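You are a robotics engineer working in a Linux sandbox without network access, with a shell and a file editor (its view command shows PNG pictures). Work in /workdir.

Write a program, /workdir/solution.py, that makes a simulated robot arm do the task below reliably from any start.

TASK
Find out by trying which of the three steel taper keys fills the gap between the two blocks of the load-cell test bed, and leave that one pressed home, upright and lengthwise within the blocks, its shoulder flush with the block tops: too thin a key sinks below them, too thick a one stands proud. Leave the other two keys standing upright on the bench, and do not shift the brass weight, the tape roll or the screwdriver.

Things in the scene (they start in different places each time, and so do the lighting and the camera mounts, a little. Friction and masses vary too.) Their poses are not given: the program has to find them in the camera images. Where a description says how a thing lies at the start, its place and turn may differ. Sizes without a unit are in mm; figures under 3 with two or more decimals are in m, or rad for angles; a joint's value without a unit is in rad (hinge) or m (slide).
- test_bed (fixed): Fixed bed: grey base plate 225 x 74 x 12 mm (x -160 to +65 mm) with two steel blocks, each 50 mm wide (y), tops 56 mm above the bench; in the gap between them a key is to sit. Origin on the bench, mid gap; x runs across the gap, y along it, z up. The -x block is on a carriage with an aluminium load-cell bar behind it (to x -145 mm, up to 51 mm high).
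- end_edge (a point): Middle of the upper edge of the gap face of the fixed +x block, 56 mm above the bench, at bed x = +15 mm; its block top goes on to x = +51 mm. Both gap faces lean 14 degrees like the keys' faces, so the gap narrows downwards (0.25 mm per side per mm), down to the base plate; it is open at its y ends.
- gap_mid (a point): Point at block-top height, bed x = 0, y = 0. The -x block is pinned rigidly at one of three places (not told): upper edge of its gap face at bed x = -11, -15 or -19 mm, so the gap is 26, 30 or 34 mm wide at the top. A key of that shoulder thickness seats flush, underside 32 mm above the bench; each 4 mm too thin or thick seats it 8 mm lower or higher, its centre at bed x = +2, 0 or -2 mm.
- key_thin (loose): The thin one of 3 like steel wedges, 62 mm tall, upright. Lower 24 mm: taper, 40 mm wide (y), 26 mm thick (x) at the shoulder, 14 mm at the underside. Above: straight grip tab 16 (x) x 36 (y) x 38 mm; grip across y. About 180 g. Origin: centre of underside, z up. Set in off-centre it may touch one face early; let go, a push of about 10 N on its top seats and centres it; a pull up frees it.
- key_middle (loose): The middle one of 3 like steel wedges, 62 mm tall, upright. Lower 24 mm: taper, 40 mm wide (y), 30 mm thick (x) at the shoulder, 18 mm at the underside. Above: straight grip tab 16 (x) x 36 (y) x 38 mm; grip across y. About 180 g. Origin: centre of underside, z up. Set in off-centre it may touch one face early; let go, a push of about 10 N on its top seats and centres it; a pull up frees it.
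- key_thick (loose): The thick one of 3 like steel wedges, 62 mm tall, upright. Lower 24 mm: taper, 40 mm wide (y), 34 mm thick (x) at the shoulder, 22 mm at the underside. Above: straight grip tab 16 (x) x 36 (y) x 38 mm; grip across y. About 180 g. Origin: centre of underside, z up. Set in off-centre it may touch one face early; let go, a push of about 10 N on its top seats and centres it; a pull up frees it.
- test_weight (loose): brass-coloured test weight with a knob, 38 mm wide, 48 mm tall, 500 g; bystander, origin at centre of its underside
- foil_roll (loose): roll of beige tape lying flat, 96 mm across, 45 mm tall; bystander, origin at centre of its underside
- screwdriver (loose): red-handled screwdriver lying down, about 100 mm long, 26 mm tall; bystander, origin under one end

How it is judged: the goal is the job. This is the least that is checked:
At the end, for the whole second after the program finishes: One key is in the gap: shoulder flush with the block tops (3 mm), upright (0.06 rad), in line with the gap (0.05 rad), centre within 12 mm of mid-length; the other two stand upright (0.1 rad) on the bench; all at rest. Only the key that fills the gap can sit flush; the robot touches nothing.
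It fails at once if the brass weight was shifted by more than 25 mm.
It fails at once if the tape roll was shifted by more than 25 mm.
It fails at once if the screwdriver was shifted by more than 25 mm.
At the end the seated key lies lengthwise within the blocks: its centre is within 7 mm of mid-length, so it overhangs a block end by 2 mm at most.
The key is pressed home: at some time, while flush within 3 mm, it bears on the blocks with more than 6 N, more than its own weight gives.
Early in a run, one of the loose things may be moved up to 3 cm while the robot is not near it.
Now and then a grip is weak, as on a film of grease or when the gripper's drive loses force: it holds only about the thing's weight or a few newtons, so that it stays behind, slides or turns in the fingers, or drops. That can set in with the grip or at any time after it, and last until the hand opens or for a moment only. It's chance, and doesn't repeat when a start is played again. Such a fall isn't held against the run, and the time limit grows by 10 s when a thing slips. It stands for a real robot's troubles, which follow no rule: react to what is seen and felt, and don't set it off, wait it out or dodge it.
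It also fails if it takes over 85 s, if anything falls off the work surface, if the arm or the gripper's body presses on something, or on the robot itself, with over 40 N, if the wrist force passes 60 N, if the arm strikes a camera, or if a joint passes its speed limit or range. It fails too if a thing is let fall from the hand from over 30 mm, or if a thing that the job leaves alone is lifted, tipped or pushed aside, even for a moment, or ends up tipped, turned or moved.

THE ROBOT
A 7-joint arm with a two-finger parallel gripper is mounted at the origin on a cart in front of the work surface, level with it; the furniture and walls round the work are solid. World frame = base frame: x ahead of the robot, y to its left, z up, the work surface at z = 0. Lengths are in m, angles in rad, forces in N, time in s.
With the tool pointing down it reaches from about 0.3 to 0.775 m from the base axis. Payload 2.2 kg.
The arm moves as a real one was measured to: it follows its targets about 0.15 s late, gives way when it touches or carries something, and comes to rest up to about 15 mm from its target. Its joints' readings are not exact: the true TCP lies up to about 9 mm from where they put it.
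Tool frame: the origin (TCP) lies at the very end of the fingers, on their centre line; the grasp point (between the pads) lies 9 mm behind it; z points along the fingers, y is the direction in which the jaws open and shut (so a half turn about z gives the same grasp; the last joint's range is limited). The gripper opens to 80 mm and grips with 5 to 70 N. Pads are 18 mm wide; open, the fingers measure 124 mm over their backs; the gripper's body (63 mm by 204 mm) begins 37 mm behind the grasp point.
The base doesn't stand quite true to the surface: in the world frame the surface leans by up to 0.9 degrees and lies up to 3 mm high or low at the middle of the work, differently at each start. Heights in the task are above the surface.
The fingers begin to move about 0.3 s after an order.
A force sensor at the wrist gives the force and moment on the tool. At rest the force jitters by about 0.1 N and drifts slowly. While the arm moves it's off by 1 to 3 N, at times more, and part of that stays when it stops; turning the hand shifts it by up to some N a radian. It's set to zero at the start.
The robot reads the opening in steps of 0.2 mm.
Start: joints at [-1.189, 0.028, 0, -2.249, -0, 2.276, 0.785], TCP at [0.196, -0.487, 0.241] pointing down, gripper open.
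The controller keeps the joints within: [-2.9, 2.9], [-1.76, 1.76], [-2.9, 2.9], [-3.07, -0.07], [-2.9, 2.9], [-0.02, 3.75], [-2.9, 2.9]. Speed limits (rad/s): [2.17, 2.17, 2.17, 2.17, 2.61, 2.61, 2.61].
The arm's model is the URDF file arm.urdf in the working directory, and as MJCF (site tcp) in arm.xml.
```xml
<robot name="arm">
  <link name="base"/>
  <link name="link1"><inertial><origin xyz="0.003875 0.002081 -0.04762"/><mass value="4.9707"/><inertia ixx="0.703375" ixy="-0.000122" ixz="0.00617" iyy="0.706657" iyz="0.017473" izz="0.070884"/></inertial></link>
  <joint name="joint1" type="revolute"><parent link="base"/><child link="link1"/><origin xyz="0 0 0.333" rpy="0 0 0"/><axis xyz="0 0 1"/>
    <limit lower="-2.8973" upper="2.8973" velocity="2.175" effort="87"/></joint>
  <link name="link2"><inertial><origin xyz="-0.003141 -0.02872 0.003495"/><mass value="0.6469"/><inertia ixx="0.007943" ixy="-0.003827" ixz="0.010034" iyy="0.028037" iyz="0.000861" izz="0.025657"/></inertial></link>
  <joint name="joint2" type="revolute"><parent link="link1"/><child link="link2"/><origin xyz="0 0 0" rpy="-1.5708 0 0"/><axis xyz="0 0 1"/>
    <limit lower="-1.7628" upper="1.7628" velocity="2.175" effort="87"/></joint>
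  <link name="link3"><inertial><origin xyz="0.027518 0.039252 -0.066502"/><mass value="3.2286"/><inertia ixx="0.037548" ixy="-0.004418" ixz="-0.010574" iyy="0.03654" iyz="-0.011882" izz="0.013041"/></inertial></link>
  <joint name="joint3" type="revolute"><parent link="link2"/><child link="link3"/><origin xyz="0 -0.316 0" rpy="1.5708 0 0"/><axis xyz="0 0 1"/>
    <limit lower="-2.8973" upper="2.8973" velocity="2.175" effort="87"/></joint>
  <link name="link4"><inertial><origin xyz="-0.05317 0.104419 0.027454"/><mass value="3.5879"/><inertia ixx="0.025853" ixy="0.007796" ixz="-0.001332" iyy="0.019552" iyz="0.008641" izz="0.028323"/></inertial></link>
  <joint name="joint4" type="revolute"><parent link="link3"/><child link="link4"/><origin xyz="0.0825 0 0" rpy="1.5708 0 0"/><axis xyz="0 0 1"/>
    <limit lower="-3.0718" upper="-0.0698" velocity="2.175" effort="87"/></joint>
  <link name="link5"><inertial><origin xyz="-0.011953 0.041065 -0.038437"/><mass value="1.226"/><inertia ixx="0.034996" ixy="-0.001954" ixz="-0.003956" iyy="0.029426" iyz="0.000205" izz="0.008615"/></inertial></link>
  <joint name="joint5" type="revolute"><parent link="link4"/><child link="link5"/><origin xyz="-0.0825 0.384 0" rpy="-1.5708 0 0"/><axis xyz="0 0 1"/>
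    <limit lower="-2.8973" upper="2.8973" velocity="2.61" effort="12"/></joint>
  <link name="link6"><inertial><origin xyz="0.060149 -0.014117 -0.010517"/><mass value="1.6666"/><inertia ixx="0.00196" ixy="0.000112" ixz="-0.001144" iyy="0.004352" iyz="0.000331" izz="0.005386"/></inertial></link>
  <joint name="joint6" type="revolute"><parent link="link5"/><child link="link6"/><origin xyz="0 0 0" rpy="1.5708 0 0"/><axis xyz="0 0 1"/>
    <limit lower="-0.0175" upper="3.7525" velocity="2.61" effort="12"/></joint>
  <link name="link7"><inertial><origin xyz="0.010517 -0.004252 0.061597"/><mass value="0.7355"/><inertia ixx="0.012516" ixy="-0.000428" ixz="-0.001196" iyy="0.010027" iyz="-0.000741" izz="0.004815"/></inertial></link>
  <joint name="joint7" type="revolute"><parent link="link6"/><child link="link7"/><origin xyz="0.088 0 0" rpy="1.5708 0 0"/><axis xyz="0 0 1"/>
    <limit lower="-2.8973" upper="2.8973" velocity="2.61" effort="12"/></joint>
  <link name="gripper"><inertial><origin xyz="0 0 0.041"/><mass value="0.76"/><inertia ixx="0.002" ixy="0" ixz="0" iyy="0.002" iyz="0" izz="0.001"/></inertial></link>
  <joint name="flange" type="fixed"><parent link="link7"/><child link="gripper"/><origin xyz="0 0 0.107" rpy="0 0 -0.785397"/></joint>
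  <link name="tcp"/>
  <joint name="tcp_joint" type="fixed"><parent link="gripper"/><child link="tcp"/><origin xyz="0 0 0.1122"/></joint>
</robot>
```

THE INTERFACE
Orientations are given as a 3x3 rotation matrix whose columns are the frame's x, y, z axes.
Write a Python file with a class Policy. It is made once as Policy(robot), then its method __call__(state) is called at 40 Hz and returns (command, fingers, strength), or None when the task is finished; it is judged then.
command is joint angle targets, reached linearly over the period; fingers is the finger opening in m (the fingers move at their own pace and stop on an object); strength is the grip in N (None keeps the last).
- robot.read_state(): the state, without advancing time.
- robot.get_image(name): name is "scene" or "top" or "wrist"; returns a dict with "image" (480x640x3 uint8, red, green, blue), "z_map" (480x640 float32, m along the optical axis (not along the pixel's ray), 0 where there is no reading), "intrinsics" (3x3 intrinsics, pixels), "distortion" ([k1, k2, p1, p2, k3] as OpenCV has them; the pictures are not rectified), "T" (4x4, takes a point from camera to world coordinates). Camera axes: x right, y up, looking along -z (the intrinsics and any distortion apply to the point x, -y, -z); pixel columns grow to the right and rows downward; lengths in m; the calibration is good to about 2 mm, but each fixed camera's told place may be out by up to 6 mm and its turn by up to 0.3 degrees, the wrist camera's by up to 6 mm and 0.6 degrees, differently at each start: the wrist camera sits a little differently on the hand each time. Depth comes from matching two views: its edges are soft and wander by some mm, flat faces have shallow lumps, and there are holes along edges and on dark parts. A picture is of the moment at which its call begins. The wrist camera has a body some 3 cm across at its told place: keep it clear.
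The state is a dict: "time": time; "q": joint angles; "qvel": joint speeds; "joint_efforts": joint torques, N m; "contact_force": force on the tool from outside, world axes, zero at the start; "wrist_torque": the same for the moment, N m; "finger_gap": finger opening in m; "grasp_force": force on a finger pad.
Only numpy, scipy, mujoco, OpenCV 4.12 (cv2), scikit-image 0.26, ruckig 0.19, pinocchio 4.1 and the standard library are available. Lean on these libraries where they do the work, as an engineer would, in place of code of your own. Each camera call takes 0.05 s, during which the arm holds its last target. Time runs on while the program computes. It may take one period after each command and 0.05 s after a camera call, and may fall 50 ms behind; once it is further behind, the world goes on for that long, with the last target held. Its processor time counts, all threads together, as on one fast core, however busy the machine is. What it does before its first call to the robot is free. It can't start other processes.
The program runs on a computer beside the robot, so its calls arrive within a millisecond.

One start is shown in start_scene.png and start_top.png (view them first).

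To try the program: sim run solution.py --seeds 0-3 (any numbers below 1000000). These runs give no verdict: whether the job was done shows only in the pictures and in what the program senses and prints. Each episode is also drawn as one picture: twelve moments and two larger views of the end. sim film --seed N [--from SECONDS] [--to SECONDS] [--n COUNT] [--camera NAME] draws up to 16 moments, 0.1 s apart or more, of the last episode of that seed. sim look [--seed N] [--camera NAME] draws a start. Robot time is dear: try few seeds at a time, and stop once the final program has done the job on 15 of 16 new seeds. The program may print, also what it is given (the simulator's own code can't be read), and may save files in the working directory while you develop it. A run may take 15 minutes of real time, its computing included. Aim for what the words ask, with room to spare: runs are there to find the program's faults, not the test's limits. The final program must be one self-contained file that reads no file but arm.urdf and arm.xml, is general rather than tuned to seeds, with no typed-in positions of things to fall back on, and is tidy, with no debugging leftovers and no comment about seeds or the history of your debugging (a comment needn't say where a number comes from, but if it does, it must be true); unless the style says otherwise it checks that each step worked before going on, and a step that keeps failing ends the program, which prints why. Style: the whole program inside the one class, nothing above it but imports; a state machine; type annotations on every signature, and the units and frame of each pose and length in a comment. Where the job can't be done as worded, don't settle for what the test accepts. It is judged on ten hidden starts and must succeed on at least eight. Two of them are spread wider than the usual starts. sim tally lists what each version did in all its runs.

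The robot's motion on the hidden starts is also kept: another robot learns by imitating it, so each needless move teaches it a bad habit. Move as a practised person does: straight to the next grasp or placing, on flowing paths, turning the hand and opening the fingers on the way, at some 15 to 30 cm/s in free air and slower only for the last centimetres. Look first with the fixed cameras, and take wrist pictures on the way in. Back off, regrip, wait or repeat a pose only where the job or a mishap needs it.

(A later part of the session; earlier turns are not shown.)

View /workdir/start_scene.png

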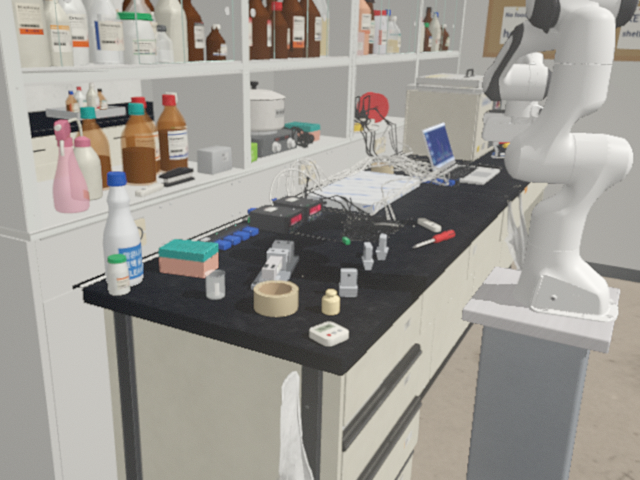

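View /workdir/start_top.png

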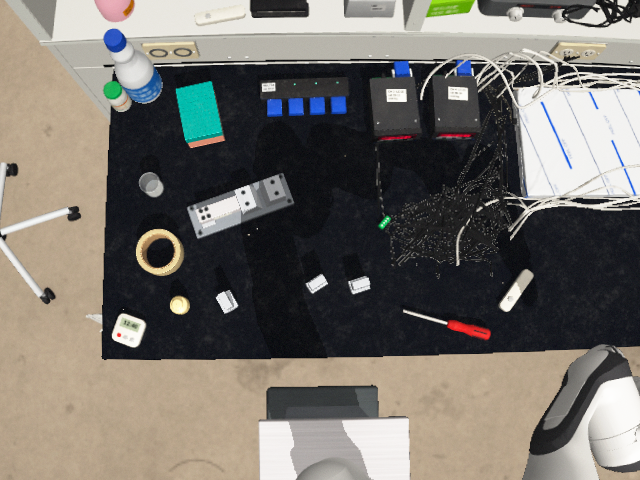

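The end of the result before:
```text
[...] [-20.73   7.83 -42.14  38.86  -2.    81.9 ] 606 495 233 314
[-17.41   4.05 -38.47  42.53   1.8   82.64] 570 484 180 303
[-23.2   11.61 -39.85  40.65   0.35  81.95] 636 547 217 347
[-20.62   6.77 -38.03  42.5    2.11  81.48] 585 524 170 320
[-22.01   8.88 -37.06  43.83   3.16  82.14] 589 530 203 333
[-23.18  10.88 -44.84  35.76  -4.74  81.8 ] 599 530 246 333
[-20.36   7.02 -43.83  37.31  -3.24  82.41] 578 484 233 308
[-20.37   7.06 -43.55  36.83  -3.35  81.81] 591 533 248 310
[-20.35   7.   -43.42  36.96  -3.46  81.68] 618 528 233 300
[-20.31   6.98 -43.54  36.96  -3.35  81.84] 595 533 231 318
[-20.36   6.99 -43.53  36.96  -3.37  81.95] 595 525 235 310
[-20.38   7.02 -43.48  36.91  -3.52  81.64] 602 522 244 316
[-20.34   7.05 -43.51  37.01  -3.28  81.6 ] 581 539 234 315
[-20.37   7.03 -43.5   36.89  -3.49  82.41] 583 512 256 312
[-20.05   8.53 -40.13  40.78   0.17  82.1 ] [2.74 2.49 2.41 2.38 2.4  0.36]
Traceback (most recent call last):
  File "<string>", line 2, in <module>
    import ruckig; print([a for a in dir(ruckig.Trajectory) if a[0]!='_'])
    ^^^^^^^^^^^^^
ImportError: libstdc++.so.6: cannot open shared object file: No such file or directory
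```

```bash
cd /workdir; python -c "
import cv2,mujoco,scipy.optimize
import ruckig; print([a for a in dir(ruckig.Trajectory) if a[0]!='_'])"; python -c "import pinocchio, ruckig; print('ok')"; which python sim; find / -name "libstdc++*" 2>/dev/null | head
```

```text
['at_time', 'degrees_of_freedom', 'duration', 'get_first_time_at_position', 'independent_min_durations', 'intermediate_durations', 'position_extrema', 'profiles']
ok
/bin/python
/bin/sim
```

```bash
cd /workdir; python - <<'E'
perc=open('perc.txt').read()
perc=perc[:perc.index('    def _read_top(')]
head='''import itertools
from collections import Counter, deque
from typing import Any, Generator, Optional

import cv2
import mujoco
import numpy as np
import ruckig
from scipy import ndimage, optimize
from scipy.spatial.transform import Rotation


class Policy:
    """Seats the taper key that fills the gap of the load-cell test bed.

    The top camera suggests which key to try first. The trial decides: the key is pressed
    into the gap and the wrist camera measures its shoulder against the block tops. A key
    that sinks or stands proud goes back to the bench and the next one is tried.

    A state is a generator that yields once per control period and returns the next state:

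        look -> choose -> reach -> grip -> carry -> lower -> release -> inspect -> done
        inspect -> push -> inspect    the key is not known to be pressed home
        inspect -> choose             wrong key, or badly placed
        any mishap -> search -> choose

    Units are m, rad, N and s. A "frame" is a 4x4 matrix, in the world unless a comment says
    otherwise. A "pose" is the TCP's world x, y, z and its yaw, pitch, roll from pointing down.
    The key and bed frames have their origins at the underside, z up, x across the gap.
    """

    Activity = Generator[None, None, Any]

    THICKNESS = (0.026, 0.030, 0.034)  # m, of the keys' shoulders and of the possible gaps
    SHOULDER, KEY_TOP = 0.024, 0.062  # m, key frame z
    BLOCK_TOP, SEAT = 0.056, 0.032  # m, bed frame z of the block tops and of a flush key's underside
    STEP = 0.008  # m, bed frame z: how much higher the next thicker key sits
    PAD_CORNER = (0.0088, 0.0, -0.019)  # m, tool frame: pads' front face, mid-plane and back ledge
    FACES = np.array([[4, 5, 6, 7], [0, 1, 5, 4], [1, 2, 6, 5], [2, 3, 7, 6], [3, 0, 4, 7], [3, 2, 1, 0]])
    DOWN = np.diag([1.0, -1.0, -1.0, 1.0])  # tool frame pointing down, in a frame with z up

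    PERIOD = 0.025  # s
    LAG = np.array([0.14, 0.14, 0.14, 0.17, 0.17, 0.17])  # s, of each pose coordinate
    FAST, NEAR, CREEP = 0.28, 0.12, 0.035  # m/s: free air, approach, feeling for contact
    CLEAR = 0.085  # m, world z that fingertips and a carried key's underside keep to between places
    GRIP, PRESS, TOUCH = 40.0, 14.0, 4.5  # N
    JOINT_SPEED = np.array([2.17, 2.17, 2.17, 2.17, 2.61, 2.61, 2.61])  # rad/s
    TRIES, DEADLINE = 7, 82.0  # entries into one state; s

    def __init__(self, robot: Any) -> None:
        cv2.setNumThreads(1)
        self.model = mujoco.MjModel.from_xml_path("arm.xml")
        self.data = mujoco.MjData(self.model)
        self.robot = robot
        self.rays: dict[str, np.ndarray] = {}  # per camera: pixel rays at 1 m depth, camera frame

        # Motion. The reference is `goal` less the parts of `moves` that are still to come.
        self.sensed = robot.read_state()
        self.now = self.servo_time = self.sensed["time"]  # s
        self.joints = np.array(self.sensed["q"])  # rad, last command
        self.pose = self._pose(self._forward(self.joints))  # measured pose
        self.goal, self.sent, self.expected = self.pose.copy(), self.pose.copy(), self.pose.copy()
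        self.moves: list[tuple[float, ruckig.Trajectory, np.ndarray]] = []  # start (s), progress, pose change
        self.trim = np.zeros(6)  # pose offset that makes up for friction and sag
        self.in_contact = False
        self.forces: deque = deque(maxlen=8)  # N, world z, latest readings
        self.opening = 0.08  # m, ordered finger gap
        self.picture_due, self.picture_time = False, -np.inf  # s

        # What is known of the scene.
        self.mount = np.eye(4)  # wrist camera in the tool frame, as told
        self.mount_error = np.zeros(3)  # m, tool frame
        self.bench, self.bed = np.eye(4), np.eye(4)
        self.bed_seen = -np.inf  # s, when the wrist camera last fixed the bed
        self.keys: list[np.ndarray] = []  # key frames
        self.guesses: list[tuple[tuple[int, ...], int]] = []  # keys' sizes and gap's size, likeliest first
        self.clutter = np.zeros((0, 3))  # m, world: everything but the keys, from the top camera
        self.free = np.zeros((0, 3))  # m, world: bench points with room for a key
        self.nearby = np.zeros((0, 3))  # m, world: all above the bench in the last wrist picture

        # The key being handled.
        self.key = 0
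        self.homes: dict[int, np.ndarray] = {}  # key frames where keys stood before their trial
        self.grasp = np.eye(4)  # tool in the key frame
        self.spot: Optional[np.ndarray] = None  # key frame to set it down at; None for the gap
        self.half_turn = 0.0  # rad, of the key about the bed's z
        self.pressed = self.pushed = False  # bore on the blocks while flush; was pushed on its top

        self.entries: Counter = Counter()
        self.state = "look"
        self.activity = self._look()

    def __call__(self, state: dict) -> Optional[tuple[np.ndarray, float, float]]:
        self._sense(state)
        self.forces.append(state["contact_force"][2])
        while self.state not in ("done", "failed"):
            if self.now > self.DEADLINE:
                self.state = self._fail(f"out of time in step '{self.state}'")
                break
            try:
                next(self.activity)
            except StopIteration as finished:
                self._enter(finished.value)
            else:
                self._sense(self.robot.read_state())
                return self._servo(), self.opening, self.GRIP
        return None

    def _enter(self, state: str) -> None:
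        """Switch the state machine to `state`."""
        self.entries[state] += 1
        if self.entries[state] > self.TRIES:
            state = self._fail(f"step '{state}' was tried {self.TRIES} times without getting the job done")
        self.state = state
        if state not in ("done", "failed"):
            self.activity = getattr(self, "_" + state)()

    @staticmethod
    def _fail(reason: str) -> str:
        print("Giving up:", reason)
        return "failed"

    # ------------------------------------------------------------------ states

    def _look(self) -> Activity:
        """Find the bed and keys from above, and the wrist camera's true place from the fingers."""
        self._calibrate(self.robot.get_image("wrist"))
        for _ in range(4):
            if self._read_top(self.robot.get_image("top")):
                yield
                return "choose"
            yield from self._wait(0.3)
        return self._fail("the top camera does not show the test bed and three keys")

    def _choose(self) -> Activity:
        """Decide which key moves next, how it is held and where it goes."""
        sizes, gap = self.guesses[0]
        wanted = sizes.index(gap)
        astray = [key for key in range(3) if key != wanted and not self._standing(key)]
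        self.key = astray[0] if astray else wanted
        self.pressed = self.pushed = False
        if self._standing(self.key):
            self.homes[self.key] = self.keys[self.key]
        if not self._plan(to_gap=not astray):
            return self._fail("a key lies where it cannot be picked up and stood upright")
        yield
        return "reach"

    def _reach(self) -> Activity:
        """Bring the open fingers round the key's tab, steering by wrist pictures."""
        self._fit_opening()
        yield from self._rise(self.CLEAR + 0.015)
        self._go(self._above(self._grasp_pose()), self.FAST)
        sighted, misses = not self._standing(self.key), 0
        while not sighted or self._time_left() > 0.3:
            if self._distance_left() < 0.14 and self.now > self.picture_time + 0.3:
                if self._track_key((yield from self._picture())):
                    sighted = True
                    self._fit_opening()
                    self._go(self._above(self._grasp_pose()), self.NEAR)
                elif not self.moves:
                    misses += 1
                    if misses > 1:
                        return "search"
            yield
        self._go(self._grasp_pose(), self.NEAR)
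        rest = np.mean(self.forces)  # N
        while self._time_left() > 0.1:
            if self._time_left() > 0.35 and self.now > self.picture_time + 0.3:
                if self._track_key((yield from self._picture())):
                    self._go(self._grasp_pose(), self.NEAR)
            if self.forces[-1] - rest > 9:
                self._halt()
                return "search"
            yield
        return "grip"

    def _grip(self) -> Activity:
        """Close on the tab and check the gap and the force."""
        self.opening = 0.0
        start = self.now
        while self.sensed["grasp_force"] < 0.7 * self.GRIP and self.now < start + 1.2:
            yield
        if self._holding() and self.sensed["grasp_force"] >= 0.7 * self.GRIP:
            self._settle_in_hand()
            return "carry"
        yield from self._open()
        return "search"

    def _carry(self) -> Activity:
        """Lift the key and take it to just above its place, watching it and the bed."""
        start = self.now
        height = self.CLEAR + (self.KEY_TOP - 0.02 if self._square_grasp() else 0.055)  # m, world z of the TCP
        self._go(np.r_[self.goal[:2], max(height, self.goal[2] + 0.04), self.goal[3:]], self.FAST)
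        while self._reference(self.now)[2] < self.goal[2] - 0.03:
            if not self._holding():
                return self._lost()
            yield
        self._go(self._above(self._place_pose(), height), self.FAST)
        misses = 0
        while self._time_left() > 0.3 or (self.spot is None and self.bed_seen < max(start, self.now - 0.6)):
            if self.now > self.picture_time + 0.3:
                view = yield from self._picture()
                self._track_held(view)
                self._go(self._above(self._place_pose(), height), self.NEAR)
                misses += not self.moves
                if misses > 5:
                    return self._fail("the wrist camera does not show the gap")
            if not self._holding():
                return self._lost()
            yield
        return "lower"

    def _lower(self) -> Activity:
        """Let the key down until it bears on the bench, or until it is pressed into the gap."""
        in_gap = self.spot is None
        early = np.array([0, 0, 0.016 if in_gap else 0.008, 0, 0, 0])  # pose offset at which contact may begin
        rest = np.mean(self.forces)  # N
        self._go(self._place_pose() + early, self.NEAR)
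        while self._time_left() > 0.15 and self.forces[-1] - rest < 8:
            if self._time_left() > 0.3 and self.now > self.picture_time + 0.25:
                self._track_held((yield from self._picture()))
                self._go(self._place_pose() + early, self.NEAR)
            if not self._holding():
                return self._lost()
            yield
        lowest = self._place_pose()[2] - (2.5 * self.STEP if in_gap else 0.012)
        bore = yield from self._feel_down(self.PRESS if in_gap else self.TOUCH, rest, lowest)
        if not self._holding():
            return self._lost()
        self._track_held((yield from self._picture()))
        self.pressed = bore and in_gap and abs(self._seating()[0]) < 0.002
        return "release"

    def _release(self) -> Activity:
        """Take the load off, let go and start upwards."""
        self._halt()
        self._fit_opening()
        yield from self._open()
        self._go(np.r_[self.goal[:2], max(self.goal[2] + 0.06, self.CLEAR + 0.025), self.goal[3:]], self.FAST)
        return "inspect"

    def _inspect(self) -> Activity:
        """On the way up, see how the key was left; in the gap, this is the outcome of its trial."""
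        while self._time_left() > 0.1:
            yield
        if not self._track_key((yield from self._picture())):
            return "search"
        if self.spot is not None or not self._in_gap(self.key):
            return "choose"
        proud, straight = self._seating()
        if not straight:
            return "choose"
        if self.pressed and abs(proud) < 0.002:
            if not all(self._standing(key) for key in range(3) if key != self.key):
                return "choose"
            yield from self._wait(self._time_left() + 0.2)
            print(f"Key pressed home; its shoulder is {proud * 1000:+.1f} mm from the block tops.")
            return "done"
        if not self.pushed:
            return "push"
        steps = round(proud / self.STEP)
        if steps:
            print(f"This key is too {'thick' if steps > 0 else 'thin'}: shoulder at {proud * 1000:+.1f} mm.")
            self.guesses = [(sizes, gap) for sizes, gap in self.guesses if sizes[self.key] - gap == steps]
            if not self.guesses:
                return self._fail("the trials contradict each other")
        return "choose"

    def _push(self) -> Activity:
        """Seat and centre the loose key by pushing on its top with the closed fingers."""
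        self.opening = 0.0
        top = self._apply(self.keys[self.key], np.array([0, 0, self.KEY_TOP]))  # m, world
        self._go(np.r_[top + (0, 0, 0.012), self.goal[3:]], self.NEAR)
        start = self.now
        while self._time_left() > 0.1 or (self.sensed["finger_gap"] > 0.015 and self.now < start + 1.5):
            yield
        bore = yield from self._feel_down(self.PRESS, np.mean(self.forces), top[2] - 3 * self.STEP)
        self.keys[self.key] = self._frame((0, 0, self.pose[2] - top[2])) @ self.keys[self.key]
        self.pushed, self.pressed = bore, bore and abs(self._seating()[0]) < 0.004
        self._halt()
        self._go(self.goal + (0, 0, 0.04, 0, 0, 0), self.FAST)
        yield from self._wait(0.1)
        self.opening = 0.054
        return "inspect"

    def _search(self) -> Activity:
        """Look down from higher and higher up until every key is accounted for."""
        self.opening = 0.07
        centre = self._apply(self.keys[self.key], np.array([0, 0, 0.03]))  # m, world
        yield from self._rise(self.CLEAR + 0.04)
        for height in (0.14, 0.24, 0.34):  # m, world z
            self._go(np.r_[centre[:2], height, self.goal[3], 0, 0], self.FAST)
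            yield from self._wait(max(self._time_left() + 0.1, 0.5))
            if self._recount((yield from self._picture())):
                return "choose"
        return self._fail("a key cannot be found again")

    def _lost(self) -> str:
        """The key has left the fingers: stop, and note where it was last."""
        self._halt()
        self.keys[self.key] = self._tool(self.pose) @ np.linalg.inv(self.grasp)
        return "search"

    # ------------------------------------------------------------------ steps shared by states

    def _wait(self, duration: float) -> Activity:
        end = self.now + duration
        while self.now < end:
            yield

    def _rise(self, height: float) -> Activity:
        """Start the TCP straight up to `height` (m, world z) and wait until it is nearly there."""
        if self.goal[2] < height:
            self._go(np.r_[self.goal[:2], height, self.goal[3:]], self.FAST)
        while self._reference(self.now)[2] < height - 0.02:
            yield

    def _open(self) -> Activity:
        """Open the fingers and wait until they are off the tab."""
        self.opening = max(self.opening, self._width() + 0.008)
        start = self.now
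        while self.sensed["finger_gap"] < self._width() + 0.005 and self.now < start + 1.2:
            yield

    def _feel_down(self, force: float, rest: float, lowest: float) -> Activity:
        """Creep down until the upward force is `force` above `rest` (N); returns whether it got there.

        Gives up when the TCP is below `lowest` (m, world z). Once touching, the arm is left
        to give way, so that a taper can centre itself.
        """
        self._go(self.goal - (0, 0, 0.09, 0, 0, 0), self.CREEP)
        while self.moves and self.pose[2] > lowest:
            load = min(self.forces[-1], self.forces[-2]) - rest
            if load > force:
                self.goal, self.moves = self._reference(self.now), []
                return True
            self.in_contact |= load > 3
            yield
        self._halt()
        return False

    def _picture(self) -> Activity:
        """Take a wrist picture, update the bench and bed from it, and return the view."""
        self.picture_due = True
        yield
        self.picture_due, self.picture_time = False, self.now
        view = self._view(self.robot.get_image("wrist"))
        self._track_bed(view)
        self._sense(self.robot.read_state())
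        return view

    # ------------------------------------------------------------------ what is known

    def _key_shape(self, key: int) -> np.ndarray:
        return self._key_solid(self.THICKNESS[self.guesses[0][0][key]])

    def _gap(self) -> float:
        """Believed width of the gap (m)."""
        return self.THICKNESS[self.guesses[0][1]]

    def _standing(self, key: int) -> bool:
        """Whether the key stands upright on the bench."""
        frame = self.keys[key]
        return bool(frame[2, 2] > np.cos(0.09) and abs(self._local(self.bench, frame[:3, 3])[2]) < 0.009)

    def _in_gap(self, key: int) -> bool:
        place = self._local(self.bed, self.keys[key][:3, 3])  # m, bed frame
        return bool((np.abs(place - (0, 0, self.SEAT)) < (0.012, 0.03, 0.023)).all())

    def _seating(self) -> tuple[float, bool]:
        """Height of the key's shoulder over the block tops (m), and whether it is straight and central."""
        frame = np.linalg.inv(self.bed) @ self.keys[self.key]  # key in the bed frame
        shoulder = self._apply(frame, np.array([0, 0, self.SHOULDER]))
        straight = frame[2, 2] > np.cos(0.045) and abs(frame[1, 0]) < 0.045 and abs(shoulder[1]) < 0.0045
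        return float(shoulder[2] - self.BLOCK_TOP), bool(straight)

    def _across_tab(self) -> bool:
        """Whether the jaws close along the key's y, as they should for a trial."""
        return bool(abs(self.grasp[1, 1]) > 0.7)

    def _square_grasp(self) -> bool:
        """Whether the key is held the usual way: across y, with the fingers along its axis."""
        return self._across_tab() and bool(self.grasp[2, 2] < -np.cos(0.3))

    def _width(self) -> float:
        """Finger gap when the tab is held (m)."""
        return 0.036 if self._across_tab() else 0.016

    def _holding(self) -> bool:
        return abs(self.sensed["finger_gap"] - self._width() - 0.001) < 0.005

    def _settle_in_hand(self) -> None:
        """Set the grasp from where the hand closed: the jaws centre the tab and turn it square to them."""
        grasp = np.linalg.inv(self.keys[self.key]) @ self._tool(self.pose)
        axis = int(self._across_tab())
        square = np.eye(3)[axis] * np.sign(grasp[axis, 1])
        grasp[:3, :3] = self._frame(turn=np.cross(grasp[:3, 1], square))[:3, :3] @ grasp[:3, :3]
        grasp[axis, 3] = 0
        self.grasp = grasp

    # ------------------------------------------------------------------ planning

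    def _grasp_pose(self) -> np.ndarray:
        """Pose at which the fingers close, kept off the bench."""
        tool = self.keys[self.key] @ self.grasp
        tips = self._apply(tool, self._hand_solid(self.opening)[:2].reshape(-1, 3))
        tool[2, 3] += max(0.003 - self._local(self.bench, tips)[:, 2].min(), 0)
        return self._pose(tool)

    def _place_frame(self) -> np.ndarray:
        """Frame that the key is to take."""
        if self.spot is not None:
            return self.spot
        return self.bed @ self._frame((0.015 - self._gap() / 2, 0, self.SEAT), (0, 0, self.half_turn))

    def _place_pose(self) -> np.ndarray:
        return self._pose(self._place_frame() @ self.grasp)

    def _above(self, pose: np.ndarray, height: float = 0.0) -> np.ndarray:
        """`pose` raised clear of things, and at least to `height` (m, world z)."""
        return np.r_[pose[:2], max(pose[2] + 0.05, self.CLEAR + 0.02, height), pose[3:]]

    def _others(self) -> np.ndarray:
        """World points (m) round the key, from the last wrist picture, that are not the key itself."""
        local = self._local(self.keys[self.key], self.nearby)
        near = np.flatnonzero((np.abs(local) < 0.2).all(1))
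        return self.nearby[near[self._distance(self._planes(self._key_shape(self.key)), local[near]) > 0.005]]

    def _room(self, tool: np.ndarray, opening: float, points: np.ndarray) -> float:
        """Least distance (m) from the hand, at frame `tool` and that finger gap (m), to world points (m)."""
        return float(self._distance(self._planes(self._hand_solid(opening)),
                                    self._local(tool, points)).min(initial=1.0))

    def _fit_opening(self) -> None:
        """Order the widest useful finger gap that keeps the fingers' backs off the neighbours."""
        tool, others = self.keys[self.key] @ self.grasp, self._others()
        others = others[np.linalg.norm(others - tool[:3, 3], axis=1) < 0.08]
        for spare in (0.022, 0.018, 0.014, 0.010):  # m
            self.opening = self._width() + spare
            if self._room(tool, self.opening, others) > spare / 3:
                break

    def _plan(self, to_gap: bool) -> bool:
        """Choose the grasp and the place for the key; a fallen key is held aslant and stood up."""
        frame, others = self.keys[self.key], self._others()
        options = []
        leans = [0.0] if frame[2, 2] > np.cos(0.15) else np.arange(-6, 7) * 0.19  # rad, of the hand to the key
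        for quarter, lean in itertools.product(range(4), leans):
            centre = 0.051 if lean == 0 else 0.047  # m, key frame z of the grasp point
            grasp = (self._frame((0, 0, centre), (0, 0, quarter * np.pi / 2)) @ self._frame(turn=(0, lean, 0))
                     @ self.DOWN @ self._frame((0, 0, 0.009)))
            tool = frame @ grasp
            tilt = np.arccos(min(-tool[2, 2], 1))
            if tilt < 1.0 and abs(tool[2, 1]) < 0.6 and not (quarter % 2 and self._standing(self.key)):
                self.grasp = grasp
                self.opening = self._width() + 0.012
                pose = self._grasp_pose()
                room = self._room(self._tool(pose), self.opening, others) if len(leans) > 1 else 1.0
                cost = (tilt ** 2 + lean ** 2 + 4 * tool[2, 1] ** 2 + 0.5 * (quarter % 2) + 0.3 * (lean != 0)
                        + 300 * max(0.004 - room, 0) + 0.03 * abs(pose[3] - self.goal[3]))
                if to_gap and self._square_grasp():
                    cost += 0.05 * self._turn_to_gap(pose)
                options.append((cost, len(options), grasp, pose))
        for _, _, self.grasp, pose in sorted(options):
            joints = self._trace(self.joints, [self.goal, self._above(pose), pose])
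            if joints is None:
                continue
            if to_gap and self._square_grasp():
                self._turn_to_gap(pose)
                return True
            if self._find_spot(joints, pose):
                return True
        return False

    def _turn_to_gap(self, start: np.ndarray) -> float:
        """Make the gap the key's place, the way round that is nearer from pose `start`; returns the turn (rad)."""
        self.spot, turns = None, []
        for self.half_turn in (0.0, np.pi):
            pose = self._place_pose()
            last_joint = np.arctan2(pose[1], pose[0]) + np.pi / 4 - pose[3]
            turns.append(abs(pose[3] - start[3]) + 10 * (abs(last_joint) > 2.65))
        self.half_turn = np.pi * np.argmin(turns)
        return min(turns)

    def _find_spot(self, joints: np.ndarray, start: np.ndarray) -> bool:
        """Choose a free, reachable bench spot for the key held at pose `start` with `joints` (rad)."""
        keys = np.vstack([self._apply(self.keys[key], self._key_shape(key)).reshape(-1, 3)
                          for key in range(3) if key != self.key])
        obstacles = np.vstack([self.clutter, keys])
        places = self.free[np.linalg.norm(self.free[:, None, :2] - keys[:, :2], axis=2).min(1) > 0.06]
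        places = places[np.argsort(np.linalg.norm(places - start[:3], axis=1))][:120:4]
        yaw = start[3] - self._pose(self.grasp)[3]  # rad, of the key if the hand did not turn
        spots = [self._frame(place, (0, 0, yaw + turn))
                 for turn in (0, 0.6, -0.6, 1.3, -1.3, 2.2, -2.2, np.pi) for place in places]
        home = self.homes.get(self.key)
        if home is not None and self._square_grasp():
            if np.linalg.norm(keys[:, :2] - home[:2, 3], axis=1).min() > 0.04:
                spots = [home, home @ self._frame(turn=(0, 0, np.pi))] + spots
        for self.spot in spots:
            pose = self._place_pose()
            if self._room(self._tool(pose), 0.058, obstacles) > (0.002 if self._square_grasp() else 0.015):
                path = [start, self._above(start, 0.14), self._above(pose, 0.14), pose]
                if self._trace(joints, path) is not None:
                    return True
        return False

    def _trace(self, joints: np.ndarray, path: list[np.ndarray]) -> Optional[np.ndarray]:
        """Joints (rad) at the end of a path of poses, or None if the arm cannot follow it."""
        for first, last in zip(path, path[1:]):
            count = int(max(np.abs(last - first) / (0.03, 0.03, 0.03, 0.15, 0.15, 0.15))) + 2
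            for pose in np.linspace(first, last, count)[1:]:
                tool, before = self._tool(pose), joints
                joints = self._inverse(joints, tool, 3)
                wrist = self._apply(tool, np.array([0, 0, -0.2]))  # m, world
                margin = np.minimum(joints - self.model.jnt_range[:, 0], self.model.jnt_range[:, 1] - joints)
                if (np.abs(self._forward(joints) - tool).max() > 0.004 or margin.min() < 0.06
                        or np.abs(joints - before).max() > 0.45 or np.hypot(*wrist[:2]) < 0.25):
                    return None
        return joints

    # ------------------------------------------------------------------ motion

    def _sense(self, state: dict) -> None:
        self.sensed, self.now = state, state["time"]
        pose = self._pose(self._forward(state["q"]))
        pose[3] = self.pose[3] + (pose[3] - self.pose[3] + np.pi) % (2 * np.pi) - np.pi
        self.pose = pose
        self.moves = [move for move in self.moves if move[0] + move[1].duration > self.now]

    def _go(self, pose: np.ndarray, speed: float) -> None:
        """Head for `pose` at up to `speed` (m/s), blending the change into the moves under way."""
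        change = pose - self.goal
        length = max(np.linalg.norm(change[:3]), 0.18 * np.linalg.norm(change[3:]))  # m; a turn counts as a path
        if length < 0.0004:
            return
        request = ruckig.InputParameter(1)
        request.target_position = [1.0]
        request.max_velocity = [speed / length]
        request.max_acceleration = [0.9 / length]
        request.max_jerk = [6.0 / length]
        progress = ruckig.Trajectory(1)
        ruckig.Ruckig(1).calculate(request, progress)
        self.moves.append((self.now, progress, change))
        self.goal = np.array(pose, float)

    def _halt(self) -> None:
        """Drop all moves and any load, and stay where the arm is."""
        self.goal = self.pose.copy() if self.in_contact else (self.expected + self._reference(self.now)) / 2
        if self.in_contact:
            self.expected, self.sent = self.pose.copy(), self.pose.copy()
        self.moves, self.in_contact = [], False

    def _reference(self, time: float) -> np.ndarray:
        """Pose wanted at `time` (s)."""
        pose = self.goal.copy()
        for start, progress, change in self.moves:
            pose -= change * (1 - progress.at_time(min(time - start, progress.duration))[0][0])
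        return pose

    def _time_left(self) -> float:
        """Time (s) until the reference comes to rest."""
        return max([start + progress.duration - self.now for start, progress, _ in self.moves], default=0.0)

    def _distance_left(self) -> float:
        """Level distance (m) from the TCP to the goal."""
        return float(np.linalg.norm(self.goal[:2] - self.pose[:2]))

    def _servo(self) -> np.ndarray:
        """Joint targets (rad): the reference, corrected for how the arm strays from a plain lag behind it."""
        elapsed, self.servo_time = self.now - self.servo_time, self.now
        self.expected += (self.sent - self.expected) * (1 - np.exp(-elapsed / self.LAG))
        error = np.clip(self.expected - self.pose, *np.outer((-1, 1), [0.006] * 3 + [0.03] * 3))
        if self.in_contact:
            error[:3] = 0
        self.trim = np.clip(self.trim + 4.0 * min(elapsed, 0.1) * error, *np.outer((-1, 1), [0.02] * 3 + [0.06] * 3))
        # The target is held during a picture, so the one before it aims at the middle of that hold.
        self.sent = self._reference(self.now + self.PERIOD * (2 if self.picture_due else 1))
        joints = self._inverse(self.joints, self._tool(self.sent + self.trim + 0.6 * error), 2)
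        stride = np.abs((joints - self.joints) / (self.JOINT_SPEED * np.clip(elapsed, self.PERIOD, 0.05))).max()
        self.joints = self.joints + (joints - self.joints) / max(stride / 0.85, 1)
        return self.joints

    def _forward(self, joints: np.ndarray) -> np.ndarray:
        """Tool frame at `joints` (rad)."""
        self.data.qpos[:] = joints
        mujoco.mj_kinematics(self.model, self.data)
        tool = np.eye(4)
        tool[:3, :3], tool[:3, 3] = self.data.site_xmat[0].reshape(3, 3), self.data.site_xpos[0]
        return tool

    def _inverse(self, joints: np.ndarray, tool: np.ndarray, steps: int) -> np.ndarray:
        """Joints (rad) near `joints` that give the frame `tool`, with the elbow kept upright."""
        jacobian = np.zeros((6, 7))
        for _ in range(steps):
            current = self._forward(joints)
            mujoco.mj_comPos(self.model, self.data)
            mujoco.mj_jacSite(self.model, self.data, jacobian[:3], jacobian[3:], 0)
            error = np.r_[tool[:3, 3] - current[:3, 3], cv2.Rodrigues(tool[:3, :3] @ current[:3, :3].T)[0][:, 0]]
            normal = jacobian.T @ jacobian + np.diag([1e-5, 1e-5, 1e-3, 1e-5, 1e-5, 1e-5, 1e-5])
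            upright = -0.05 * joints[2] * np.eye(7)[2]
            joints = joints + upright + np.linalg.solve(normal, jacobian.T @ (error - jacobian @ upright))
            joints = np.clip(joints, self.model.jnt_range[:, 0] + 0.04, self.model.jnt_range[:, 1] - 0.04)
        return joints

    def _tool(self, pose: np.ndarray) -> np.ndarray:
        """Tool frame of a pose."""
        return self._frame(pose[:3], Rotation.from_euler("ZYX", pose[3:]).as_rotvec()) @ self.DOWN

    def _pose(self, tool: np.ndarray) -> np.ndarray:
        """Pose of a tool frame, with the yaw that keeps the last joint within half a turn of zero."""
        angles = Rotation.from_matrix((tool @ self.DOWN)[:3, :3]).as_euler("ZYX")
        middle = np.arctan2(tool[1, 3], tool[0, 3]) + np.pi / 4
        angles[0] = middle + (angles[0] - middle + np.pi) % (2 * np.pi) - np.pi
        return np.r_[tool[:3, 3], angles]

'''
perc=perc.replace('''    def _planes(self''','''    def _hand_solid(self, opening: float) -> np.ndarray:
        """Pads, fingers, gripper body and camera at that finger gap (m, tool frame)."""
        half = opening / 2
        boxes = [(-0.009, 0.009, half, half + 0.014, -0.019, 0), (-0.009, 0.009, -half - 0.014, -half, -0.019, 0),
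                 (-0.011, 0.011, half + 0.005, half + 0.022, -0.046, -0.024),
                 (-0.011, 0.011, -half - 0.022, -half - 0.005, -0.046, -0.024),
                 (-0.032, 0.032, -0.102, 0.102, -0.115, -0.046),
                 tuple(centre + side for centre in self.mount[:3, 3] for side in (-0.02, 0.02))]
        return self._solid(*[((*box[:4], box[4]), (*box[:4], box[5])) for box in boxes])

    def _planes(self''')
tail='''    def _read_top(self, shot: dict) -> bool:
        """Set the bench, bed, keys, first guesses and free room from a top picture; False if any is missing."""
        cloud = self._cloud("top", shot, 1)
        work = (cloud[..., 0] > 0.2) & (np.abs(cloud[..., 1]) < 0.5) & (np.hypot(cloud[..., 0], cloud[..., 1]) < 0.85)
        bench = self._bench_frame(cloud[work][::7])
        if bench is None:
            return False
        cloud = self._local(bench, cloud)  # m, bench frame
        height = cv2.medianBlur(np.nan_to_num(cloud[..., 2]).astype(np.float32), 3)
        metal = self._metal(shot["image"])
        bed, gap = self._find_bed(shot, bench, height, metal & (height > -0.02))
        on_bed = (np.abs(self._local(bed, cloud)[..., :2] + (0.048, 0)) < (0.115, 0.04)).all(-1)
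        labels, _ = ndimage.label(work & metal & ~on_bed & (height > 0.035))
        points, found = cloud[work], []
        for label, box in enumerate(ndimage.find_objects(labels), 1):
            blob = cloud[box][labels[box] == label]
            if not 40 < len(blob) < 500:
                continue
            spot, short = np.median(blob[:, :2], 0), abs(np.percentile(blob[:, 2], 90) - 0.06)
            around = np.abs(np.hypot(*(points[:, :2] - spot).T) - 0.035) < 0.005
            if short < 0.015 and np.median(points[around, 2]) < 0.025:
                frame, thickness, misfit = self._fit_key_outline(shot, bench, spot)
                if 0.02 < thickness < 0.04:
                    found.append((misfit + 10 * short, thickness, frame))
        if len(found) < 3 or not 0.023 < gap < 0.037:
            return False
        _, thicknesses, frames = zip(*sorted(found)[:3])

        guesses = list(itertools.product(itertools.permutations(range(3)), range(3)))
        errors = [((np.take(self.THICKNESS, sizes) - thicknesses) ** 2).sum() + 4 * (self.THICKNESS[size] - gap) ** 2
                  for sizes, size in guesses]
        self.guesses = [guesses[index] for index in np.argsort(errors)]
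        # The arm's own idea of the bench height is nearer the truth than this camera's.
        self.bed, self.keys = bed, list(frames)
        for frame in (bed, *frames):
            frame[:2, 3] = self._apply(bench, frame[:3, 3])[:2]

        things = points[(points[:, 2] > 0.018) & (points[:, 2] < 0.3)][::5]
        for frame in frames:
            things = things[np.hypot(*(things[:, :2] - frame[:2, 3]).T) > 0.035]
        self.clutter = things
        xs, ys = np.meshgrid(np.arange(0.25, 0.8, 0.005), np.arange(-0.45, 0.45, 0.005))
        grid = np.dstack([xs, ys, np.zeros_like(xs)])  # m, world
        taken = ((np.abs(height) > 0.012) | (shot["image"].max(-1) > 90)).astype(np.float32)
        room = ndimage.distance_transform_edt(self._sample(shot, taken, self._apply(bench, grid)) < 0.7) * 0.005
        self.free = grid[::2, ::2][((room > 0.05) & (np.abs(np.hypot(xs, ys) - 0.54) < 0.15))[::2, ::2]]
        return True

    # ------------------------------------------------------------------ wrist camera

    def _calibrate(self, shot: dict) -> None:
        """Find how far the wrist camera is from its told place, from where it sees the open fingers' pads."""
        tool = self._forward(self.sensed["q"])
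        self.mount = np.linalg.inv(tool) @ shot["T"]
        cloud = self._local(tool, self._cloud("wrist", shot, 2))  # m, tool frame
        normal = np.cross(cloud[4:, 2:-2] - cloud[:-4, 2:-2], cloud[2:-2, 4:] - cloud[2:-2, :-4])
        normal /= np.linalg.norm(normal, axis=-1, keepdims=True)
        x, y, z = np.moveaxis(cloud[2:-2, 2:-2], -1, 0)
        near = (np.abs(x) < 0.02) & (np.abs(np.abs(y) - 0.043) < 0.014) & (np.abs(z + 0.012) < 0.016)
        ledge = near & (normal[..., 2] < -0.9)
        if ledge.sum() < 50:
            return
        pad = near & (np.abs(z - np.median(z[ledge]) - 0.0075) < 0.0055)
        front = pad & (normal[..., 0] > 0.9)
        inner = [pad & (side * normal[..., 1] < -0.8) & (side * y > 0) for side in (-1, 1)]
        if min(face.sum() for face in (front, *inner)) > 20:
            corner = (np.median(x[front]), np.mean([np.median(y[face]) for face in inner]), np.median(z[ledge]))
            self.mount_error = np.subtract(corner, self.PAD_CORNER)

    def _view(self, shot: dict) -> dict:
        """Add to a wrist picture its tool frame and the world points (m) of the things above the bench."""
        tool = shot["T"] @ np.linalg.inv(self.mount)
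        view = dict(shot, tool=tool, T=tool @ self._frame(-self.mount_error) @ self.mount)
        depth = shot["z_map"][::2, ::2]
        # Depth edges smear into veils along the rays; those are far steeper than any real face.
        slope = (cv2.dilate(depth, None) + cv2.dilate(np.where(depth > 0, -depth, -9), None)) / np.maximum(depth, 0.01)
        sound = (depth > 0) & (slope < 0.05)
        points, metal = self._cloud("wrist", view, 2)[sound], self._metal(shot["image"][::2, ::2])[sound]
        self.sensed_bench(points[~metal][::20])
        raised = self._local(self.bench, points)[:, 2] > 0.005
        points, metal = points[raised], metal[raised]
        x, y, z = self._local(tool, points).T
        fingers = (np.abs(x) < 0.02) & (z < 0.004) & (np.abs(y) > self.sensed["finger_gap"] / 2 - 0.002)
        self.nearby = points[~fingers & (z > -0.035)][::3]
        view["points"] = points[metal & ~fingers & (z > -0.035)]
        return view

    def _update_bench(self, points: np.ndarray) -> None:
        """Refit the bench to world points (m), and keep the things that stand on it there."""
        bench = self._bench_frame(points)
        if bench is None or bench[2, 2] < np.cos(0.05):
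            return
        for key in range(3):
            if self._standing(key):
                self.keys[key] = self._stand(bench, self.keys[key])
        self.bench, self.bed = bench, self._stand(bench, self.bed)
        if self.spot is not None:
            self.spot = self._stand(bench, self.spot)

    def _stand(self, bench: np.ndarray, frame: np.ndarray) -> np.ndarray:
        """`frame` set upright on the plane of the frame `bench`."""
        local = np.linalg.inv(bench) @ frame
        return bench @ self._frame((*local[:2, 3], 0), (0, 0, np.arctan2(local[1, 0], local[0, 0])))

    @staticmethod
    def _thin_out(points: np.ndarray, count: int) -> np.ndarray:
        return points[np.linspace(0, len(points) - 1, min(count, len(points))).astype(int)]

    def _around(self, points: np.ndarray, frame: np.ndarray, solid: np.ndarray, margin: float) -> np.ndarray:
        """The world points (m) that lie within `margin` (m) of the box round a solid at `frame`."""
        local = self._local(frame, points)
        return points[((local > solid.min((0, 1)) - margin) & (local < solid.max((0, 1)) + margin)).all(1)]

    def _without(self, points: np.ndarray, frame: np.ndarray, solid: np.ndarray) -> np.ndarray:
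        """The world points (m) that are not on a solid at `frame`."""
        return points[self._distance(self._planes(solid), self._local(frame, points)) > 0.0025]

    def _best_start(self, points: np.ndarray, frames: list[np.ndarray], solid: np.ndarray) -> np.ndarray:
        """The frame at which a solid comes near to most of the world points (m)."""
        points, stack = self._thin_out(points, 120), np.array(frames)
        local = (points - stack[:, None, :3, 3]) @ stack[:, :3, :3]
        distance = self._distance(self._planes(solid), local.reshape(-1, 3)).reshape(len(frames), -1)
        return frames[np.minimum(distance ** 2, 0.005 ** 2).sum(1).argmin()]

    def _fit(self, points: np.ndarray, frame: np.ndarray, solid: np.ndarray, slack: Any,
             count: int = 600) -> np.ndarray:
        """Move a solid from `frame` onto up to `count` of the world points (m), ignoring strays.

        `slack` is how far it is likely to be out along (m) and about (rad) its own axes.
        """
        points, planes = self._thin_out(points, count), self._planes(solid)
        rows, moved, prior = np.arange(len(points)), np.zeros(6), np.diag(1 / np.square(slack))
        for reach in np.geomspace(0.012, 0.002, 12):
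            local = self._local(frame, points)
            heights = planes[..., :3] @ local.T + planes[..., 3:]
            part = heights.max(1).argmin(0)
            face = heights[part, :, rows].argmax(1)
            distance, normal = heights[part, face, rows], planes[part, face, :3]
            jacobian = np.c_[normal, np.cross(local, normal)]
            weighted = jacobian.T * np.maximum(1 - (distance / reach) ** 2, 0) ** 2 / 0.002 ** 2
            step = np.linalg.solve(weighted @ jacobian + prior, weighted @ distance - prior @ moved)
            frame, moved = frame @ self._frame(step[:3], step[3:]), moved + step
        return frame

    def _probe(self, view: dict, frame: np.ndarray, solid: np.ndarray) -> tuple[np.ndarray, np.ndarray]:
        """For points spread through each part of a solid at `frame`: is it in the picture, is it seen through."""
        u, v, w = np.meshgrid(*[np.linspace(0.12, 0.88, 4)] * 3)
        shares = np.stack([a * b for b in (1 - w, w) for a in ((1 - u) * (1 - v), u * (1 - v), u * v, (1 - u) * v)], -1)
        probes = self._apply(frame, shares.reshape(-1, 8) @ solid)
        depth = -self._local(view["T"], probes)[..., 2]
        seen = cv2.remap(view["z_map"], self._project(view, probes).astype(np.float32), None, cv2.INTER_NEAREST)
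        return (seen > 0) & (seen > depth - 0.06), seen > depth + 0.003

    def _match(self, view: dict, points: np.ndarray, frame: np.ndarray, solid: np.ndarray) -> float:
        """How well a solid at `frame` agrees with the view and the world points (m) near it, up to 1."""
        points = self._around(points, frame, solid, 0.012)
        shown, through = self._probe(view, frame, solid)
        if len(points) < 100 or shown.mean() < 0.3:
            return 0.0
        distance = self._distance(self._planes(solid), self._local(frame, self._thin_out(points, 400)))
        return float((np.abs(distance) < 0.002).mean() - 2 * through.sum() / shown.sum())

    def _track_bed(self, view: dict) -> None:
        """Refit the bed if one of its blocks is in view."""
        solid = self._bed_solid(self._gap())
        if self._probe(view, self.bed, solid)[0][1:3].mean(1).max() < 0.6:
            return
        points = self._around(view["points"], self.bed, solid, 0.03)
        points = points[self._local(self.bed, points)[:, 2] < self.BLOCK_TOP + 0.003]
        if len(points) < 500:
            return
        span = np.linspace(-1, 1, 11) * (0.01 if self.now < self.bed_seen + 1 else 0.028)  # m, bed frame
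        bed = self._best_start(points, [self.bed @ self._frame((x, y, 0)) for x in span for y in span], solid)
        bed = self._fit(points, bed, solid, (0.02, 0.02, 0.003, 0.003, 0.003, 0.05), 1200)
        if self._match(view, points, bed, solid) > 0.6 and self._probe(view, bed, solid)[0][1:3].mean(1).max() > 0.6:
            self.bed, self.bed_seen = bed, self.now

    def _loose_points(self, view: dict, frame: np.ndarray, margin: float) -> np.ndarray:
        """World points (m) of steel other than the bed, within `margin` (m) of a key at `frame`."""
        points = self._around(view["points"], frame, self._key_shape(self.key), margin)
        return self._without(points, self.bed, self._bed_solid(self._gap()))

    def _find_tabs(self, view: dict) -> list[np.ndarray]:
        """Frames of the keys whose tab tops are wholly in view at standing height."""
        points = self._local(self.bench, view["points"])
        points = points[np.abs(points[:, 2] - self.KEY_TOP - 0.0005) < 0.0035]
        frames = []
        for blob in self._clusters(points, 0.003):
            centre, sides, angle = cv2.minAreaRect(blob[:, :2].astype(np.float32))
            if abs(max(sides) - 0.036) < 0.005 and abs(min(sides) - 0.016) < 0.005:
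                yaw = np.radians(angle) + np.pi / 2 * (sides[0] > sides[1])
                frames.append(self.bench @ self._frame((*centre, 0), (0, 0, yaw)))
        return frames

    @staticmethod
    def _clusters(points: np.ndarray, cell: float) -> list[np.ndarray]:
        """Groups of points (m) that join up on a level grid of that `cell` size (m)."""
        if not len(points):
            return []
        cells = tuple(((points[:, :2] - points[:, :2].min(0)) / cell).astype(int).T)
        grid = np.zeros(np.max(cells, 1) + 1, bool)
        grid[cells] = True
        labels = ndimage.label(grid, np.ones((3, 3)))[0][cells]
        return [points[labels == label] for label in np.flatnonzero(np.bincount(labels) > 80)]

    def _set_key(self, key: int, frame: np.ndarray) -> None:
        """Store a key's frame, the way round (of its two like ways) that it was known before."""
        if frame[:3, 0] @ self.keys[key][:3, 0] + frame[:3, 1] @ self.keys[key][:3, 1] < 0:
            frame = frame @ self._frame(turn=(0, 0, np.pi))
        self.keys[key] = frame

    def _track_key(self, view: dict) -> bool:
        """Refit the free key that is being handled; returns whether it was found."""
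        frame, solid = self.keys[self.key], self._key_shape(self.key)
        slack = (0.01, 0.01, 0.01, 0.1, 0.1, 0.1)
        if self._standing(self.key):
            tabs = self._find_tabs(view)
            apart = np.array([[np.linalg.norm(tab[:3, 3] - key[:3, 3]) for tab in tabs] for key in self.keys])
            pairs = dict(zip(*optimize.linear_sum_assignment(np.minimum(apart, 0.07) ** 2)))
            if self.key not in pairs or apart[self.key, pairs[self.key]] > 0.06:
                return False
            frame, slack = tabs[pairs[self.key]], (0.002, 0.0005, 0.002, 0.002, 0.002, 0.05)
        points = self._loose_points(view, frame, 0.015)
        if len(points) < 100:
            return False
        if self._in_gap(self.key):
            starts = [self._frame((0, 0, z)) @ frame for z in np.linspace(-0.02, 0.004, 9)]
            frame = self._best_start(points, starts, solid)
        frame = self._fit(points, frame, solid, slack)
        if self._match(view, points, frame, solid) < 0.6:
            return False
        self._set_key(self.key, frame)
        return True

    def _track_held(self, view: dict) -> None:
        """Refit the grasp: between the pads the key can only slide, or turn about the line through them."""
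        solid, held = self._key_shape(self.key), np.linalg.inv(self.grasp)  # key in the tool frame
        points = self._loose_points(view, view["tool"] @ held, 0.025)
        points = points[np.abs(self._local(view["tool"], points)[:, 1]) < self._width() / 2 - 0.002]
        if len(points) >= 100:
            pads = view["tool"] @ self._frame((0, 0, -0.009))
            starts = [pads @ self._frame((0, 0, slide), (0, turn, 0)) @ self._frame((0, 0, 0.009)) @ held
                      for slide in np.arange(-5, 6) * 0.003 for turn in np.arange(-4, 5) * 0.15]
            locked = 1e-5
            slack = ((0.01, locked, 0.01, locked, 0.2, locked) if self._across_tab()
                     else (locked, 0.01, 0.01, 0.2, locked, locked))
            frame = self._fit(points, self._best_start(points, starts, solid), solid, slack)
            if self._match(view, points, frame, solid) > 0.6:
                self.grasp = np.linalg.inv(frame) @ view["tool"]
        self.keys[self.key] = view["tool"] @ np.linalg.inv(self.grasp)

    def _recount(self, view: dict) -> bool:
        """After a mishap, find the keys that are not where they were; returns whether all were found."""
        points = self._loose_points(view, self.keys[self.key], 0.25)
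        missing = [self.key]
        for key in {0, 1, 2} - {self.key}:
            solid = self._key_shape(key)
            if self._probe(view, self.keys[key], solid)[0].mean() < 0.9:
                points = points[np.hypot(*(points[:, :2] - self.keys[key][:2, 3]).T) > 0.035]
                continue
            frame, match = self._find_key(view, self._around(points, self.keys[key], solid, 0.02), solid)
            if match > 0.6 and np.linalg.norm(frame[:3, 3] - self.keys[key][:3, 3]) < 0.03:
                self._set_key(key, frame)
                points = self._without(points, frame, solid)
            else:
                missing.append(key)
        for key in missing:
            solid = self._key_shape(key)
            found = [self._find_key(view, blob, solid) for blob in self._clusters(points, 0.008)]
            found = [(frame, match - np.linalg.norm(frame[:2, 3] - self.keys[key][:2, 3]))
                     for frame, match in found if match > 0.65]
            if not found:
                return False
            frame = found[int(np.argmax([score for _, score in found]))][0]
            self._set_key(key, frame)
            points = self._without(points, frame, solid)
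        return True

    def _find_key(self, view: dict, points: np.ndarray, solid: np.ndarray) -> tuple[np.ndarray, float]:
        """Frame of a key that may lie any way among the world points (m), and how well it matches."""
        best = (np.eye(4), 0.0)
        if len(points) < 100:
            return best
        centre = (np.percentile(points, 3, 0) + np.percentile(points, 97, 0)) / 2  # m, world
        top, slack = np.percentile(points[:, 2], 98), (0.02, 0.02, 0.02, 0.5, 0.5, 0.5)
        for tilt, count in (((0, 0, 0), 4), ((0, 1.75, 0), 10), ((1.6, 0, 0), 10), ((0, 0.8, 0), 6), ((0.8, 0, 0), 6)):
            for yaw in np.arange(count) * (2 * np.pi if any(tilt) else np.pi) / count:
                frame = self._frame(centre, (0, 0, yaw)) @ self._frame(turn=tilt) @ self._frame((0, 0, -0.031))
                frame[2, 3] += top - self._apply(frame, solid)[..., 2].max()
                frame = self._fit(points, frame, solid, slack, 150)
                match = self._match(view, points, frame, solid)
                if match > best[1]:
                    best = (frame, match)
        frame = self._fit(points, best[0], solid, slack)
        return frame, self._match(view, points, frame, solid)
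'''.replace('self.sensed_bench','self._update_bench')
perc=perc.replace('''    def _bench_frame(''','''    @staticmethod
    def _metal(image: np.ndarray) -> np.ndarray:
        """Mask of the light grey pixels."""
        _, saturation, value = cv2.split(cv2.cvtColor(np.ascontiguousarray(image), cv2.COLOR_RGB2HSV))
        return (value > 75) & (saturation < 60)

    def _bench_frame(''')
open('solution.py','w').write(head+perc+tail)
E
cat > devtail.py <<'E'

import pickle, time as _t
Base=Policy
class Policy(Base):
    MODE='@MODE@'
    def __init__(s,r):
        super().__init__(r); s.log=[]; s.pics=[]; s.id=str(_t.time_ns()); print('id',s.id); s.cpu=0
    def _enter(s,st):
        print(f'{s.now:.2f} -> {st}', 'pose',(s.pose[:3]*1000).round(1),s.pose[3:].round(3),'err',((s.pose-s.goal)*1000).round(1),f"F {s.sensed['contact_force'].round(1)} gap {s.sensed['finger_gap']*1000:.1f} gf {s.sensed['grasp_force']:.1f}")
        if st=='choose': print('  guess',s.guesses[0],'mount',(s.mount_error*1000).round(1))
        super()._enter(st)
    def _view(s,shot):
        s.pics.append((s.state,s.now,shot,dict(s.sensed),{k:pickle.loads(pickle.dumps(getattr(s,k))) for k in 'bed bench keys key grasp guesses mount mount_error spot bed_seen'.split()})); return super()._view(shot)
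    def _d(s,a,b):
        d=np.linalg.inv(a)@b; return f'{(d[:3,3]*1000).round(1)} {(cv2.Rodrigues(d[:3,:3])[0][:,0]*1000).round()}'
    def _match(s,*a):
        s.m=super()._match(*a); return s.m
    def _track_bed(s,v):
        b=s.bed.copy(); s.m=None; super()._track_bed(v)
        if s.m is not None and V: print(f'   {s.now:.2f} bed {s.m:.2f}',s._d(b,s.bed))
    def _track_key(s,v):
        b=s.keys[s.key].copy(); s.m=-9; r=super()._track_key(v)
        if V or not r: print(f'   {s.now:.2f} key {r} {s.m:.2f}',s._d(b,s.keys[s.key]))
        if s.state=='inspect': print('   SEAT',s._d(s.bed@s._frame((.015-s._gap()/2,0,.032),(0,0,s.half_turn)),s.keys[s.key]),s.pressed)
        return r
    def _track_held(s,v):
        s.m=-9; r=super()._track_held(v)
        print(f'   {s.now:.2f} held {s.m:.2f}',s._d(s.DOWN,s.grasp),round(s.sensed['grasp_force'],1), ('seat %.1f'%(s._seating()[0]*1000)) if s.in_contact else '')
        return r
    def _recount(s,v):
        r=super()._recount(v); print('   recount',r,[((k[:3,3]*1000).round().tolist(),k[2,:3].round(2).tolist()) for k in s.keys]); return r
    def __call__(s,st):
        try: r=super().__call__(st)
        except Exception:
            import traceback; print(traceback.format_exc()); r=None
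        s.log.append((s.now,s.state,s.pose.copy(),s.expected.copy(),s.sent.copy(),s.trim.copy(),s.sensed,s.in_contact))
        if r is None: pickle.dump((s.log,s.pics),open(f'data/r_{s.id}.pk','wb'))
        return r
V=@V@
np.set_printoptions(suppress=True,linewidth=200)
E
cat > dev.sh <<'E'
#!/bin/bash
# dev.sh seeds verbose [extra]
cat solution.py devtail.py $3 | sed "s/@V@/${2:-0}/" > dev.py; sim run dev.py --seeds $1
E
chmod +x dev.sh; ./dev.sh 1 1
```

```text
seed 1: ran (9.37 s, 0.32 s of it while the program computed)
  peaks (forces smoothed over 0.04 s; joint_speed as a share of its limit): {'wrist_N': 19.01, 'joint_speed': 0.51}
  printed:
    id 1799214820110430905
    0.44 -> choose pose [ 195.6 -487.1  239.2] [-1.189  0.004  0.   ] err [-0. -0.  0. -0. -0. -0.] F [-0.  -0.1 -0. ] gap 80.5 gf 0.0
      guess ((1, 2, 0), 1) mount [-1.8 -3.3 -1.4]
    0.47 -> reach pose [ 195.6 -487.1  239.2] [-1.189  0.004  0.   ] err [-0. -0.  0.  0. -0.  0.] F [0.  0.1 0. ] gap 80.5 gf 0.0
       1.97 key False -9.00 [0. 0. 0.] [0. 0. 0.]
       2.32 key True 0.98 [ -5.8 -13.8   0. ] [ 0.  0. 22.]
       2.67 key True 0.98 [ 0.2 -0.9 -0.2] [ 0. -0. -2.]
    3.14 -> grip pose [ 457.6 -164.1   51.4] [-2.093 -0.008  0.008] err [-1.9  1.5  3.  -3.1 -0.7 -3.1] F [-1.4  0.1 -0.7] gap 58.0 gf 0.0
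    3.72 -> carry pose [ 461.6 -166.    47.2] [-2.091 -0.006  0.018] err [ 2.1 -0.4 -1.2 -0.9  1.2  6.5] F [-0.5 -0.2 -1.3] gap 35.8 gf 39.9
       4.24 held 1.00 [  1.1  -0.  -41. ] [    4.     0. -3142.] 39.9 
       4.59 held 1.00 [  1.1  -0.  -41. ] [    1.     0. -3142.] 39.9 
       4.87 bed 0.98 [11.3  6.7  0.3] [0. 0. 8.]
       4.92 held 1.00 [  1.   -0.  -40.9] [   3.    0. 3142.] 39.9 
       5.22 bed 0.98 [1.2 0.2 0.1] [ 0. -0.  4.]
       5.27 held 1.00 [  1.1  -0.  -41. ] [   0.    0. 3142.] 39.9 
    5.32 -> lower pose [626.  -14.3 130.2] [-1.423 -0.015  0.007] err [ -39.2  -27.     1.6 -178.6   -4.9    3.7] F [-0.5  0.7 -0.7] gap 35.8 gf 39.9
       5.52 bed 0.96 [1.  0.2 0.1] [ 0. -0.  2.]
       5.57 held 1.00 [  1.  -0. -41.] [    6.     0. -3142.] 39.9 
       6.72 bed 0.92 [-1.2 -1.6  0.1] [-0. -1. -9.]
       6.77 held 1.00 [  1.  -0. -41.] [    0.     0. -3142.] 40.0 seat 0.0
    6.77 -> release pose [665.   12.1  77.8] [-1.245 -0.01  -0.   ] err [-0.7  0.5 14.3 -2.6  3.4 -3.7] F [-7.   0.4 17.4] gap 35.8 gf 40.0
    7.17 -> inspect pose [665.6  12.1  78.1] [-1.245 -0.01   0.003] err [  0.6   0.  -59.7   0.3  -0.7   2.6] F [-0.2  0.1  0. ] gap 42.0 gf 0.0
       7.79 bed 0.91 [0.8 0.8 0.1] [-1. -1. -3.]
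       7.84 key True 1.00 [-1.1  0.8  0.1] [-1.  4. 15.]
       SEAT [-0.9  0.7 -0.1] [ 2.  3. 24.] True
    Key pressed home; its shoulder is -0.1 mm from the block tops.
    8.07 -> done pose [659.6  11.8 141.6] [-1.244 -0.008 -0.015] err [ -5.4  -0.3   3.8   1.2   1.3 -15.3] F [-1.5  1.4 -0.5] gap 58.0 gf 0.0
seed 1 drawn, picture: /workdir/pics/film_17_1.png
1 run
```

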